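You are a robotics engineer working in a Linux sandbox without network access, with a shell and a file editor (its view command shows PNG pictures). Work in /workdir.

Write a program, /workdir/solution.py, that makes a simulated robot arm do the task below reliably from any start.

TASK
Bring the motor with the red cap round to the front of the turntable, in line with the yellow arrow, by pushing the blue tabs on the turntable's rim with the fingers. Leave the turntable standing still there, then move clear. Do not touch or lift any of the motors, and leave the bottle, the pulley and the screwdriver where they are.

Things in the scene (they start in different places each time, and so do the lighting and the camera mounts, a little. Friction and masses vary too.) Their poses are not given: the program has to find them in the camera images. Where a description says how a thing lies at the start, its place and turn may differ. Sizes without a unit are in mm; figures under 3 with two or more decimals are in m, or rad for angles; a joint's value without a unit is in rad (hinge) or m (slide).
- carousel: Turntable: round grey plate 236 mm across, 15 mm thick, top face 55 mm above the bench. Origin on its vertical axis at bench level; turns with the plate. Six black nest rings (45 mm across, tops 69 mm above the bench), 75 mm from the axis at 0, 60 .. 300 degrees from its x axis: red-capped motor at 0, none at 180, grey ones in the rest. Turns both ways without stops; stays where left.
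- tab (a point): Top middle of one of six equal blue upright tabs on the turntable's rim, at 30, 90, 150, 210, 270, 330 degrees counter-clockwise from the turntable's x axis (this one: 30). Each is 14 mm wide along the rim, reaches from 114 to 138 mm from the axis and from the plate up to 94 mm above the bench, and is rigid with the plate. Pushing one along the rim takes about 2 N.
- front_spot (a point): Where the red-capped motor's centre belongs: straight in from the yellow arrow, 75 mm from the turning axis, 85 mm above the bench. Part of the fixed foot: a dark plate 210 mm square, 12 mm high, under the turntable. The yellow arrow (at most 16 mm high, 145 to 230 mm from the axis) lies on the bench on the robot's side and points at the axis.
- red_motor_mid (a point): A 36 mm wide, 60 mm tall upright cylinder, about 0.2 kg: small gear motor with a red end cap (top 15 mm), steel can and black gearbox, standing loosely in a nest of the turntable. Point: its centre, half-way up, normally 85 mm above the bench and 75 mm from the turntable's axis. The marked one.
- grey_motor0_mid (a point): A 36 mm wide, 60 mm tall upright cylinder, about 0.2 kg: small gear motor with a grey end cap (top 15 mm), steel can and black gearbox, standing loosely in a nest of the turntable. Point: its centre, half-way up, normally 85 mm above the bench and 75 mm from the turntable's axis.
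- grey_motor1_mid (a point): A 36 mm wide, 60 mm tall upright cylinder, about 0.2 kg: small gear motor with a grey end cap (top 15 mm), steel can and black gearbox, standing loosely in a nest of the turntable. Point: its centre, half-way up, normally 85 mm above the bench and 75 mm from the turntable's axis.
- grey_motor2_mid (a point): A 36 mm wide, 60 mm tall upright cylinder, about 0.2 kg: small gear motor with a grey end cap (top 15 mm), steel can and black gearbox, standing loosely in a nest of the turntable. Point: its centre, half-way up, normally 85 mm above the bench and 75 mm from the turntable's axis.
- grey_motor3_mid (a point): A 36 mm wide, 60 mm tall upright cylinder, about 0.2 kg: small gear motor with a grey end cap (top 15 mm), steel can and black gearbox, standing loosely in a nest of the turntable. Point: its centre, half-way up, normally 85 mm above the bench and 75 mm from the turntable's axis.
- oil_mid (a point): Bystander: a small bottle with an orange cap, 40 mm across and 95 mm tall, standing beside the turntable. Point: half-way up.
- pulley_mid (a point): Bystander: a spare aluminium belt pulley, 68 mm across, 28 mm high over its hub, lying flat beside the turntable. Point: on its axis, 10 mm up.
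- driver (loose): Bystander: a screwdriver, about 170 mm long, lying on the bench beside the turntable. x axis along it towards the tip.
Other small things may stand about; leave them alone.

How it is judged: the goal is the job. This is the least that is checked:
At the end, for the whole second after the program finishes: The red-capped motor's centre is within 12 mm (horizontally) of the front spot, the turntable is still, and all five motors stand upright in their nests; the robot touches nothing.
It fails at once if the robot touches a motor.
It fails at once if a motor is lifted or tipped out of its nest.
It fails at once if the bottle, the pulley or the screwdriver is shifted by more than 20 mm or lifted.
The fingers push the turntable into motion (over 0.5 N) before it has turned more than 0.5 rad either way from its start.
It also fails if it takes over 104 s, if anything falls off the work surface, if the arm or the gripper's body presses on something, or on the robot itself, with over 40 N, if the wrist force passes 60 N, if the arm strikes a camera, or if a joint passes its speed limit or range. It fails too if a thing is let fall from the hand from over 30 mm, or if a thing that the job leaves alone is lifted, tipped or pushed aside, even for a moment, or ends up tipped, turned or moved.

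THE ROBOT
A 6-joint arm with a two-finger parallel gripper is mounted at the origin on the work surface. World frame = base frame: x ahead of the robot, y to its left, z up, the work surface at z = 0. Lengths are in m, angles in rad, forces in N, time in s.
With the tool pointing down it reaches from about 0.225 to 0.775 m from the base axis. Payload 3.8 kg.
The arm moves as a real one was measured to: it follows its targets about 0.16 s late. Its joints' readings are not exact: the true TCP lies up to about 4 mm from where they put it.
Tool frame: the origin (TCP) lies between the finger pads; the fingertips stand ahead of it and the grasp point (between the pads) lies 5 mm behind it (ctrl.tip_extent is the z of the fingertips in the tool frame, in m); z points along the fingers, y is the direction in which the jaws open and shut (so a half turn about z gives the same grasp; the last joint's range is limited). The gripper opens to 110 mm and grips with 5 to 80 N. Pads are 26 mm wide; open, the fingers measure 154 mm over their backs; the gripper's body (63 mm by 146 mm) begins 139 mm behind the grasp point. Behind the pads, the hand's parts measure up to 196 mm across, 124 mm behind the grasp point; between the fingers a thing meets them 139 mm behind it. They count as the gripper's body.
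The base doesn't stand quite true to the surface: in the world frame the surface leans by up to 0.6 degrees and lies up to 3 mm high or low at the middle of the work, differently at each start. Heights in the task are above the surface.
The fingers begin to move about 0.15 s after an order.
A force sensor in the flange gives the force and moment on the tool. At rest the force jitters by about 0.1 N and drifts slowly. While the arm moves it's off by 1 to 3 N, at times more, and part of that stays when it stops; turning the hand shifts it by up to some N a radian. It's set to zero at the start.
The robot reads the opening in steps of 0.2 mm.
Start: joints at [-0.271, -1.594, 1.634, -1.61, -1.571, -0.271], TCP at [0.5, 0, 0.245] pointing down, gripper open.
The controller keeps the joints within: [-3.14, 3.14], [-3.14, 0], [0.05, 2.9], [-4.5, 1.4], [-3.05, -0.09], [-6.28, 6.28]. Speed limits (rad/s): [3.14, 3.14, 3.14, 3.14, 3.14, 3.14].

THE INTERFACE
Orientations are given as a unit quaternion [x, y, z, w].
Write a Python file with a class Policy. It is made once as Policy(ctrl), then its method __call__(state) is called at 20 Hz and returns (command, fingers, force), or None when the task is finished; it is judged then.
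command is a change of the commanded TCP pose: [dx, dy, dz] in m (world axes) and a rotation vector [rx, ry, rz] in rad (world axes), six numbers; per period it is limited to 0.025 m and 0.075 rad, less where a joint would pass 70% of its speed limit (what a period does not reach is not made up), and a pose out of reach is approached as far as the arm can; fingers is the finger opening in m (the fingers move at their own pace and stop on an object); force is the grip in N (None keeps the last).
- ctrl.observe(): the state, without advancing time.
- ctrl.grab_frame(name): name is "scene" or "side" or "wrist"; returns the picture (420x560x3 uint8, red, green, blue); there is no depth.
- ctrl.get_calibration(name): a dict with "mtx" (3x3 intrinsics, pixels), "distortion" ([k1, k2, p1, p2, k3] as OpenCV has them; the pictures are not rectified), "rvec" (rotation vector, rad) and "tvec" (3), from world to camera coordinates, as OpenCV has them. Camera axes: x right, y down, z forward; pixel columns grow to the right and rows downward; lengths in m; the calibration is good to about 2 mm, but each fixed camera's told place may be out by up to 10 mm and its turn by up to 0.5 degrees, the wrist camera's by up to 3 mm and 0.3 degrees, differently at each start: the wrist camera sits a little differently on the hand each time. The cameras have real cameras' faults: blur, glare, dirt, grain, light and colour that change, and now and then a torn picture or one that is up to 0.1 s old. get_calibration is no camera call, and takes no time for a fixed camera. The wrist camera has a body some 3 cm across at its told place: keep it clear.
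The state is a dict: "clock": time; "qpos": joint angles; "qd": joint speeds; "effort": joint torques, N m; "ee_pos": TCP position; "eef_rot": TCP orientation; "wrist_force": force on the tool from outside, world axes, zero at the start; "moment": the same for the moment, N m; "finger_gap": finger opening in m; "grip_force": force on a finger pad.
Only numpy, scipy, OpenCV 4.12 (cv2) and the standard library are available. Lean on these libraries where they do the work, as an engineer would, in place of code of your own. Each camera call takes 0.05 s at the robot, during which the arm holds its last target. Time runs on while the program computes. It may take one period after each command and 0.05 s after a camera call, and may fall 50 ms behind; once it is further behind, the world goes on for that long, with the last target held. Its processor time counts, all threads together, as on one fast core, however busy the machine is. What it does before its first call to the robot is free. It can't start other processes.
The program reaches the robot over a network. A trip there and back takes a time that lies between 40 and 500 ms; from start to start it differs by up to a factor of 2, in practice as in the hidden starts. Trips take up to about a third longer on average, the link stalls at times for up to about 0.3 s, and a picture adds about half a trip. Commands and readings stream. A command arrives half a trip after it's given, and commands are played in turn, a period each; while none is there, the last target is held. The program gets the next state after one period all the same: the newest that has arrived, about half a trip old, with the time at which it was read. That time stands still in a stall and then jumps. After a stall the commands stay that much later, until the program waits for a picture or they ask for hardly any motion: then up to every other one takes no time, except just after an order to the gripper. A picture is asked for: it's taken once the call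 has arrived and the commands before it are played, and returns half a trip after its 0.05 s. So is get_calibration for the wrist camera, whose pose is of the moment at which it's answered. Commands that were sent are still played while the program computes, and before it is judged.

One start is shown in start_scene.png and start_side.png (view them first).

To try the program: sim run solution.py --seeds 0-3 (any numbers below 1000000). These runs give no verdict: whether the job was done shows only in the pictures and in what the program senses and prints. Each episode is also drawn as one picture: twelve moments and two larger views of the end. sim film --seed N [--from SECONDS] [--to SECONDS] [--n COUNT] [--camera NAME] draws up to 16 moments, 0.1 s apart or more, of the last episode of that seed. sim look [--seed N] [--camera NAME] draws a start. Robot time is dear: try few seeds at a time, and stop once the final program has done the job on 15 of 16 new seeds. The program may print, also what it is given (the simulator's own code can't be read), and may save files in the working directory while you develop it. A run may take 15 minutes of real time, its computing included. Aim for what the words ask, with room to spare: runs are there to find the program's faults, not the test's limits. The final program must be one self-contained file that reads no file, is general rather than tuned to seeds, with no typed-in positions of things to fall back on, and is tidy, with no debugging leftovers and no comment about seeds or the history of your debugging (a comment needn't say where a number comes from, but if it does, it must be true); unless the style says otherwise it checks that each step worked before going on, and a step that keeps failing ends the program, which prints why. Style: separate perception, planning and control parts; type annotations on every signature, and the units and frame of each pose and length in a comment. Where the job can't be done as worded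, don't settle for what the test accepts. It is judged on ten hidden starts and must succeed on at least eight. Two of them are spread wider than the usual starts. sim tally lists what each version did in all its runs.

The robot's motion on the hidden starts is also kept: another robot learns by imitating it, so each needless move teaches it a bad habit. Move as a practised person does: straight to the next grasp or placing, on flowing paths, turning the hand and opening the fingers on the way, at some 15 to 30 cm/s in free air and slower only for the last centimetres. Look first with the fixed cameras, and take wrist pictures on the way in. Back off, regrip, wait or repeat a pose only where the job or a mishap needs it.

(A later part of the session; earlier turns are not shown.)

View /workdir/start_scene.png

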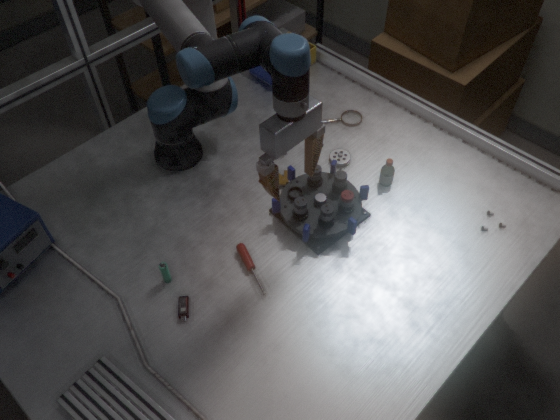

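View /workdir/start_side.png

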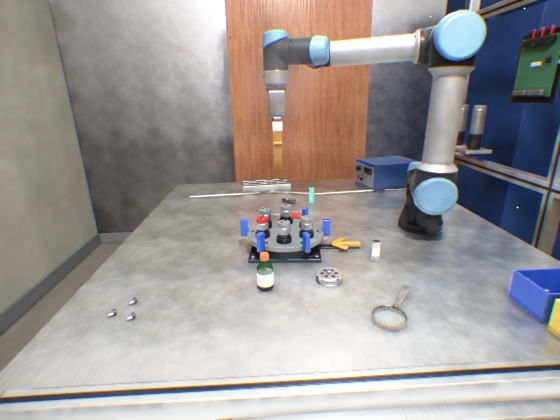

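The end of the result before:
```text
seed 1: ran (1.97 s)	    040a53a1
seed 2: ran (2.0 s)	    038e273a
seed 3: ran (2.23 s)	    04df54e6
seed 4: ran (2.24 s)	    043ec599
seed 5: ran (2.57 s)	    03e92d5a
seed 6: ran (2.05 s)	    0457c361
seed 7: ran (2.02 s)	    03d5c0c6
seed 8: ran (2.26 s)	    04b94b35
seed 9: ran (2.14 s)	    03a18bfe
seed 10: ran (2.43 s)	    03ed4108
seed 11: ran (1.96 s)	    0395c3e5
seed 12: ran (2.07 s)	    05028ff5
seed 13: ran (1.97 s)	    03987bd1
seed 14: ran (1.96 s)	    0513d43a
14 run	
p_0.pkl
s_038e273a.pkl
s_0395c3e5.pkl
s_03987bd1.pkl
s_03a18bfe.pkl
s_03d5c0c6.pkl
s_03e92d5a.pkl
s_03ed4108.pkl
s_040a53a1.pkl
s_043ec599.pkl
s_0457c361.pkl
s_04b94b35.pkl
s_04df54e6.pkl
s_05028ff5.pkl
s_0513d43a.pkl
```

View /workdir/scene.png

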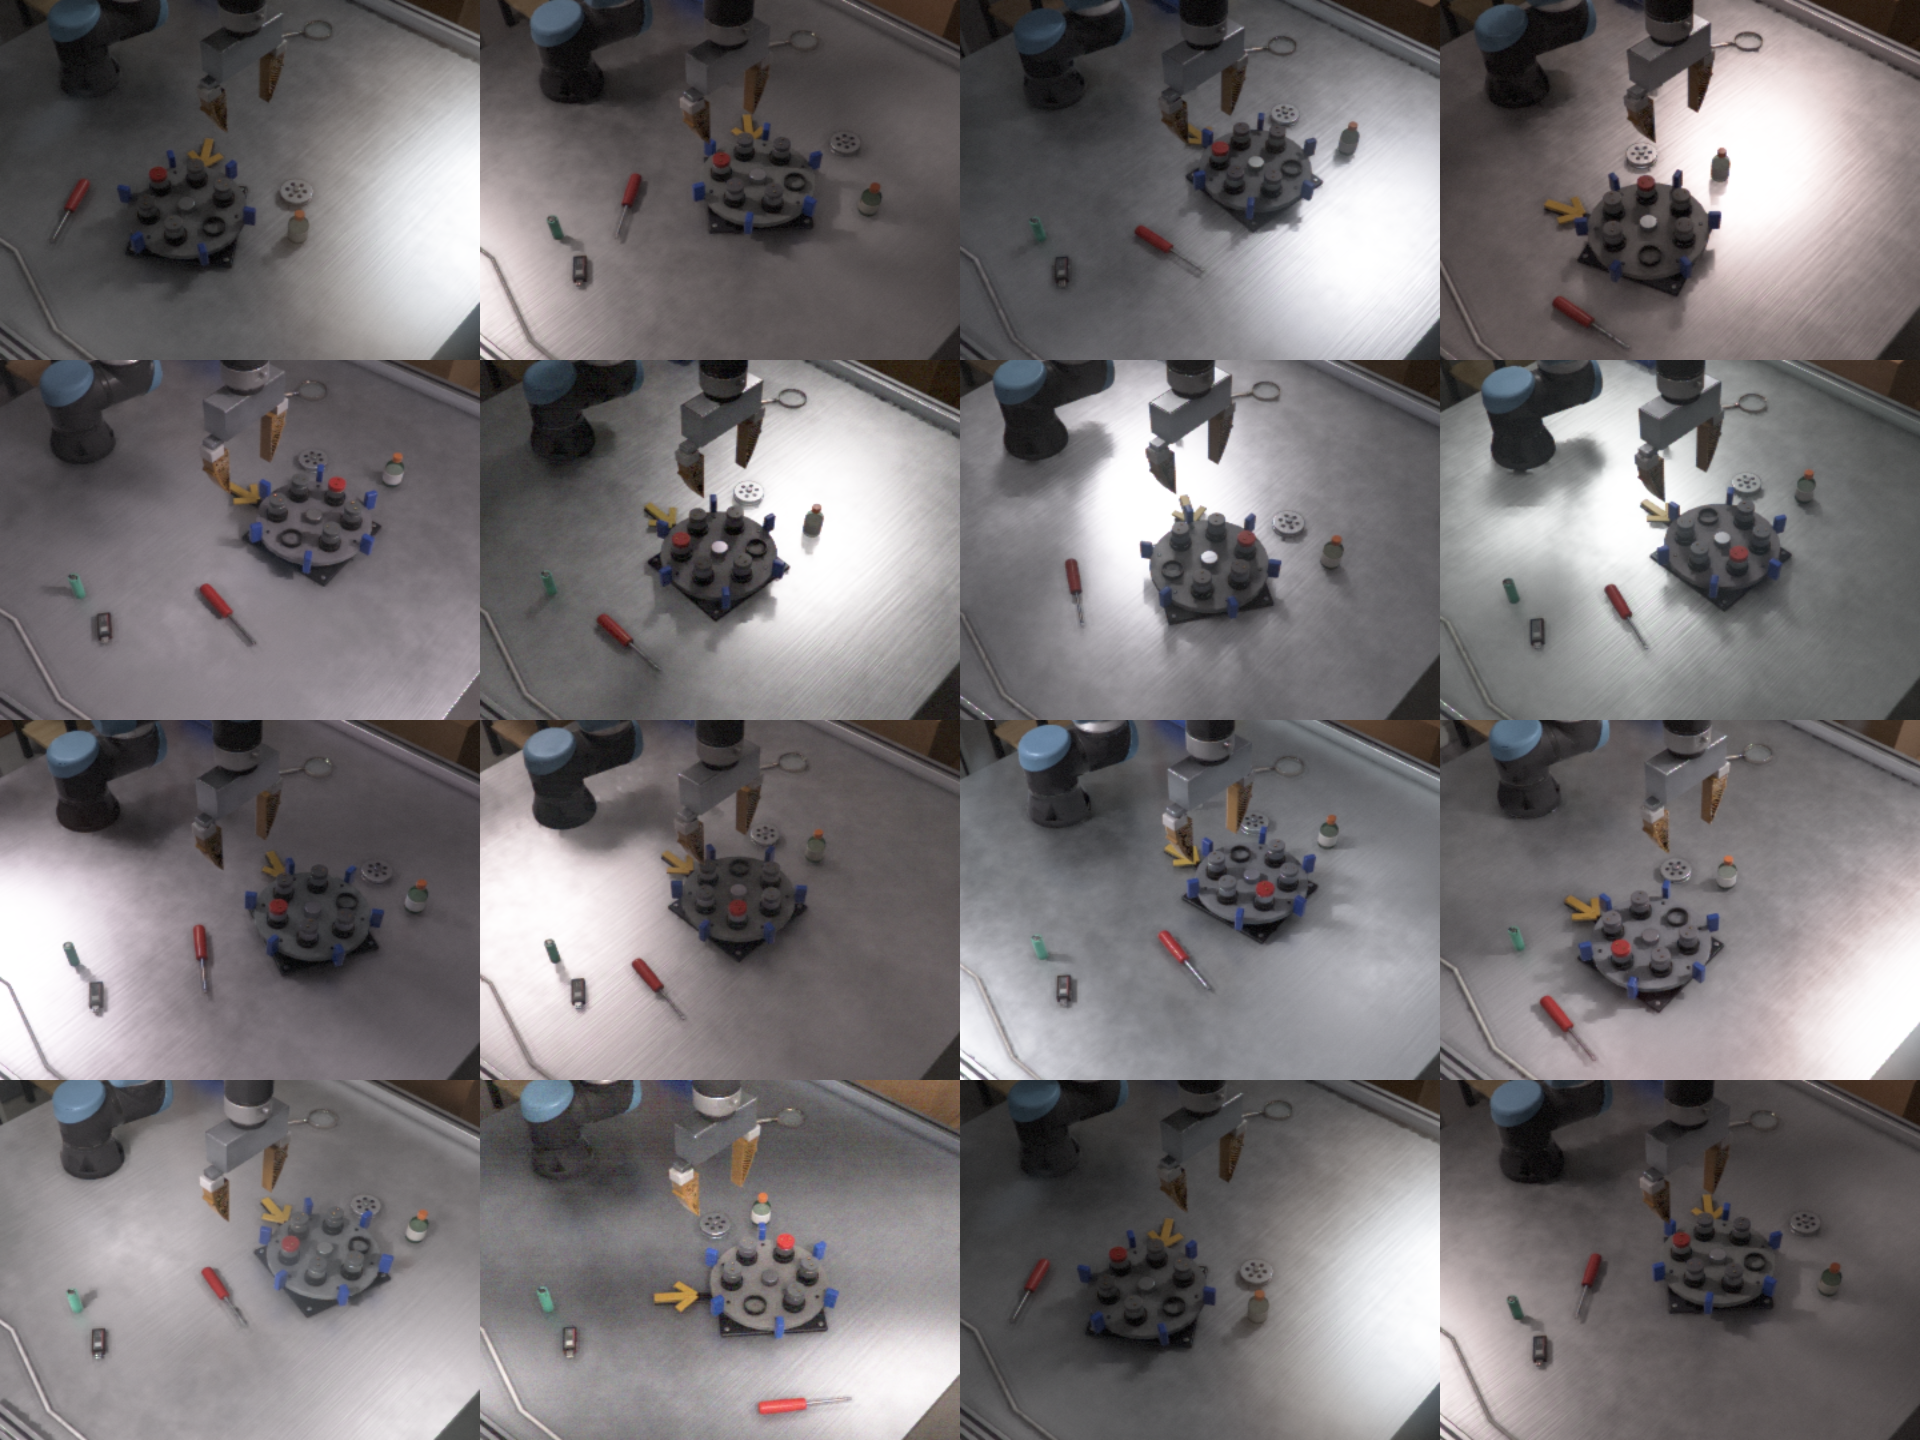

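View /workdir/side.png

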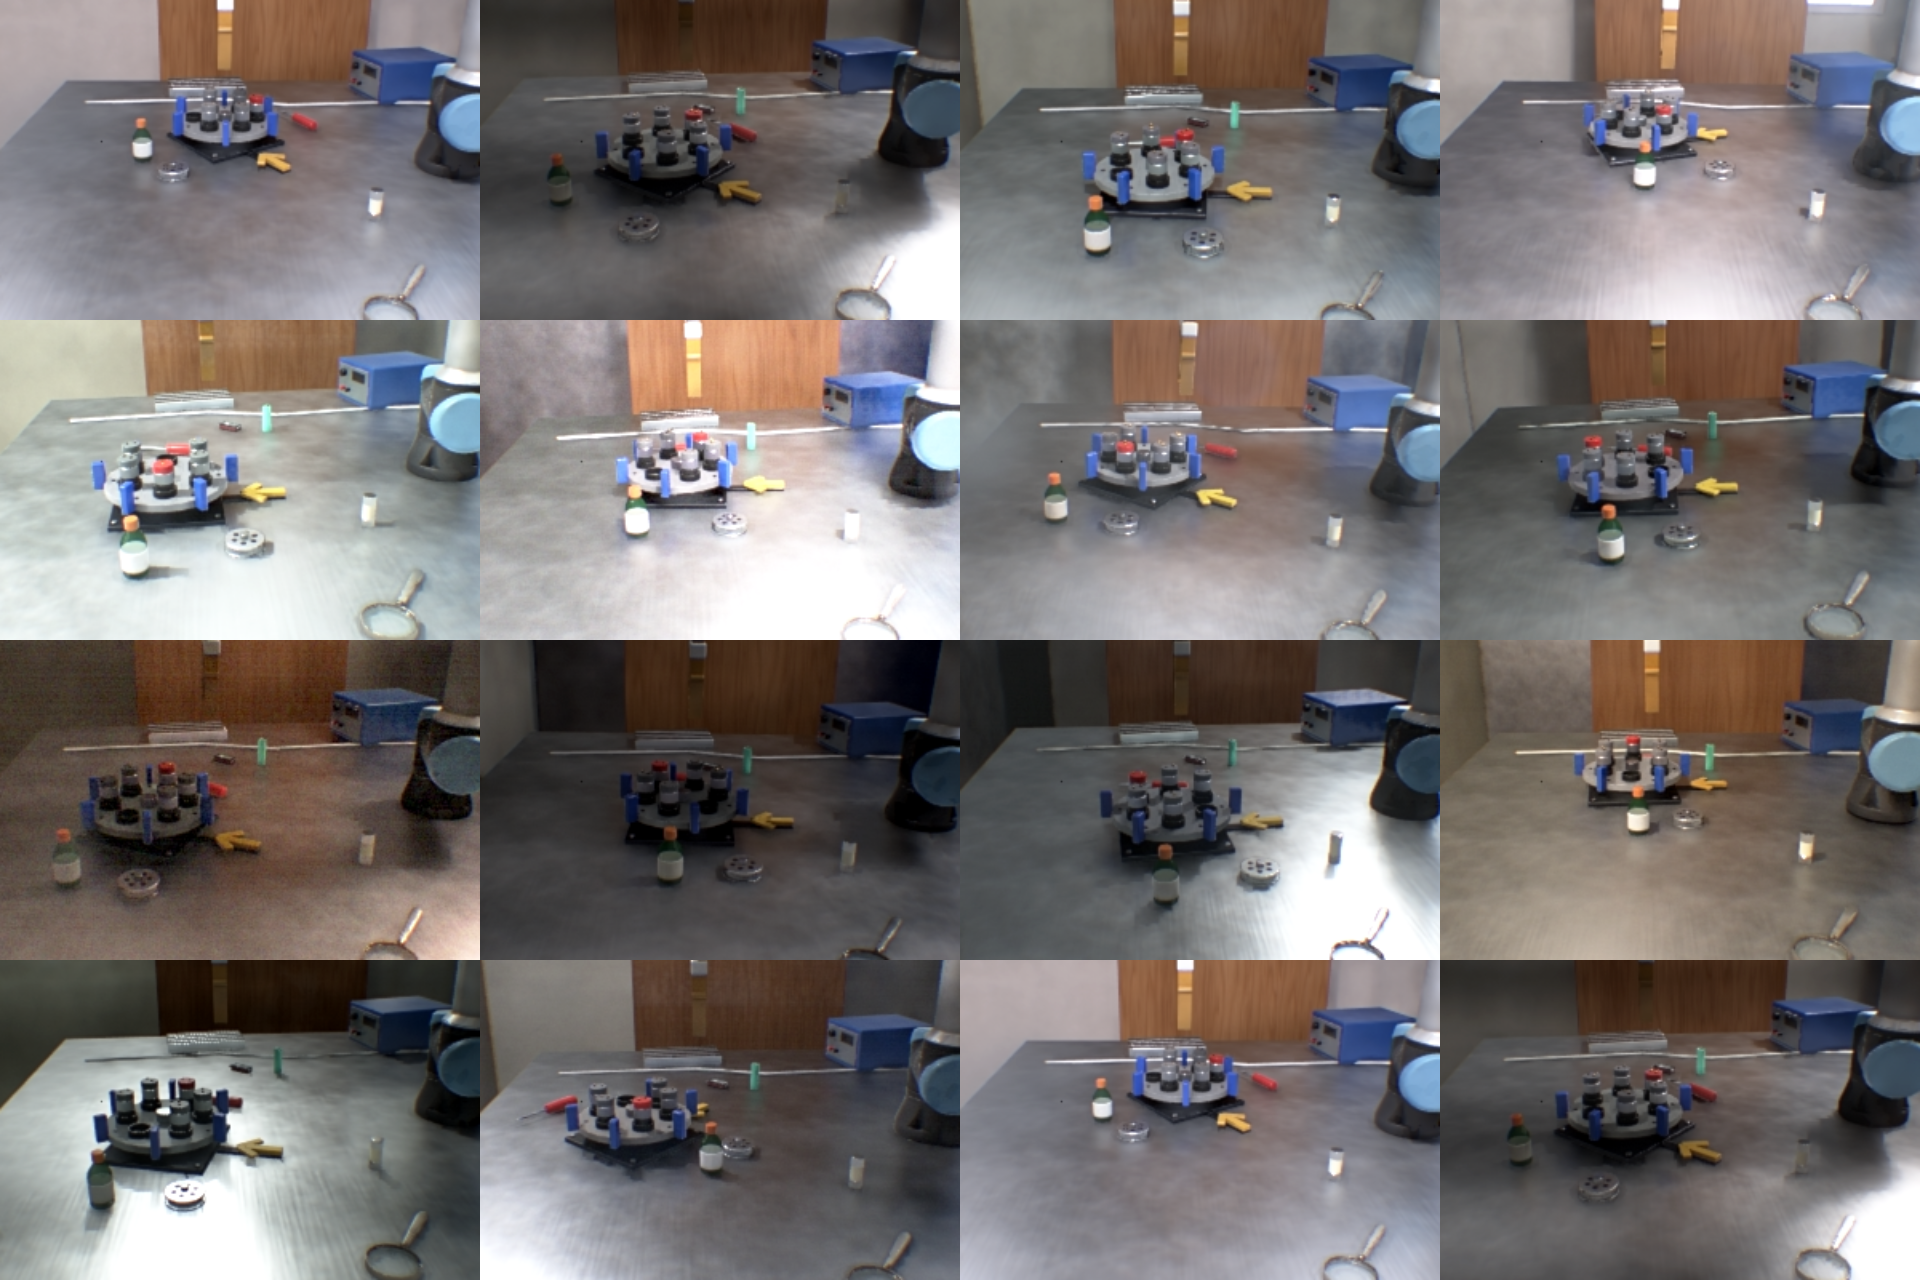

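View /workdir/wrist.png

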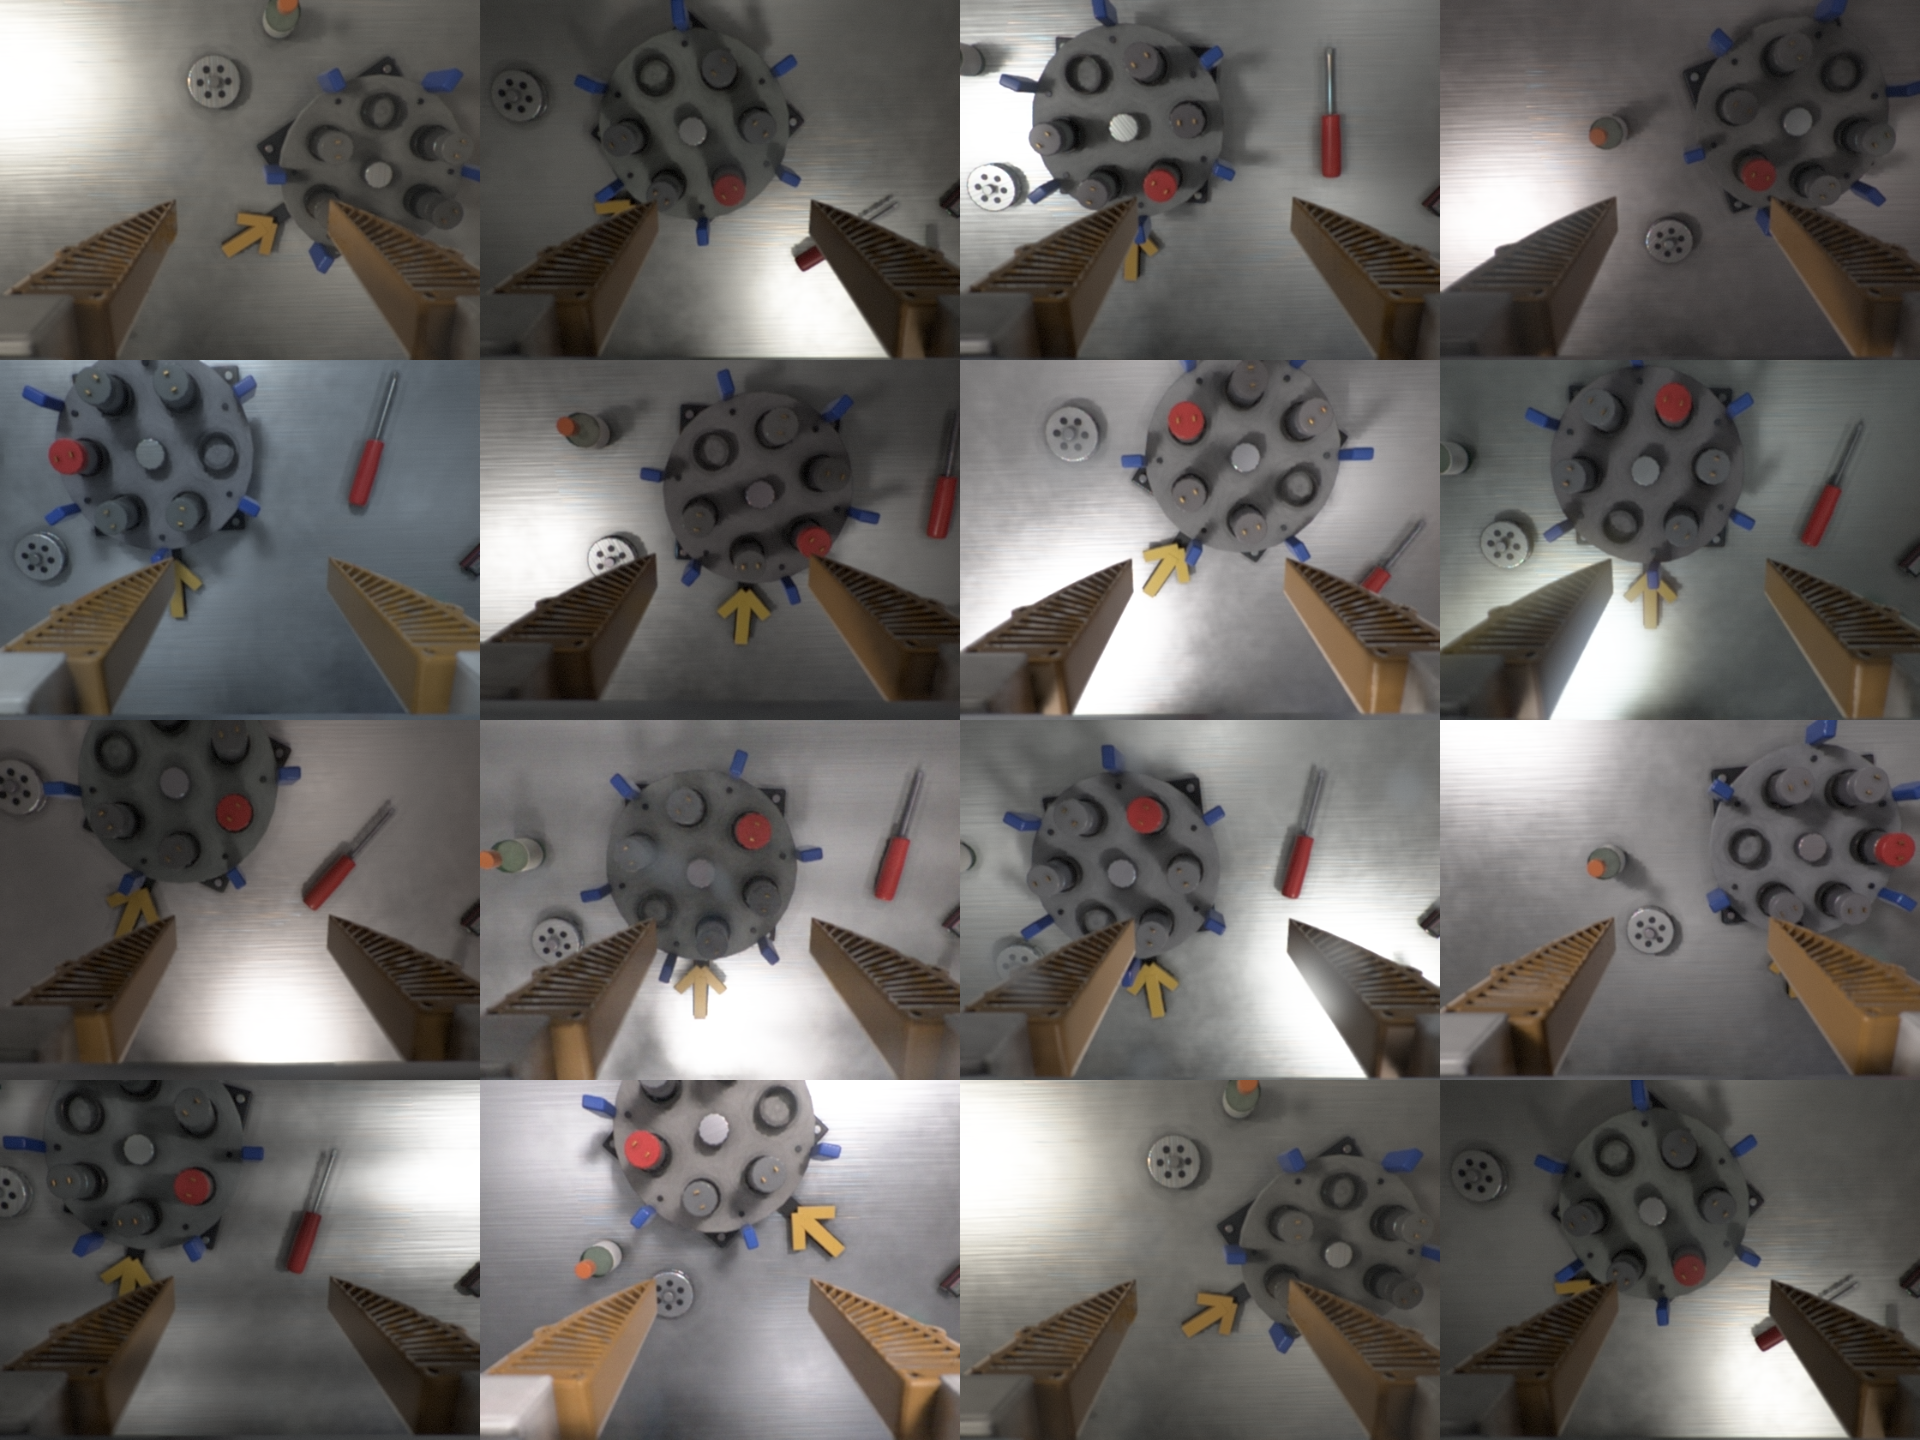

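```bash
cd /workdir; cat > col.py <<'E'
import cv2,numpy as np,pickle,glob
def maps(im):
    f=cv2.GaussianBlur(im.astype(np.float32),(0,0),0.7)
    s=f[::6,::6].reshape(-1,3); s=s[(s.max(1)<240)&(s.min(1)>20)&(s.min(1)>0.6*s.max(1))]
    f/=np.median(s/s.mean(1,keepdims=True),0)
    r,g,b=cv2.split(f); m=np.maximum(np.maximum(r,g),b)+15
    return (b-np.maximum(r,g))/m,(r-g-2*np.maximum(g-b,0))/m,(g-b-np.maximum(0,np.abs(r-g)-0.6*(g-b)))/m
if __name__=='__main__':
  D=[pickle.load(open(f,'rb')) for f in sorted(glob.glob('data/s_*'))]
  D+=D[:2]
  for n,sl in (('scene',np.s_[120:340,180:440]),('side',np.s_[160:300,190:380]),('wrist',np.s_[:,:])):
    im=[cv2.resize(np.clip(np.dstack(maps(d[n][0]))[sl][...,[0,2,1]]*600,0,255).astype(np.uint8),(480,360),interpolation=cv2.INTER_NEAREST) for d in D]
    cv2.imwrite(n+'.png',np.vstack([np.hstack(im[i*4:i*4+4]) for i in range(4)]))
E
python3 col.py
```

View /workdir/scene.png

View /workdir/side.png

View /workdir/wrist.png

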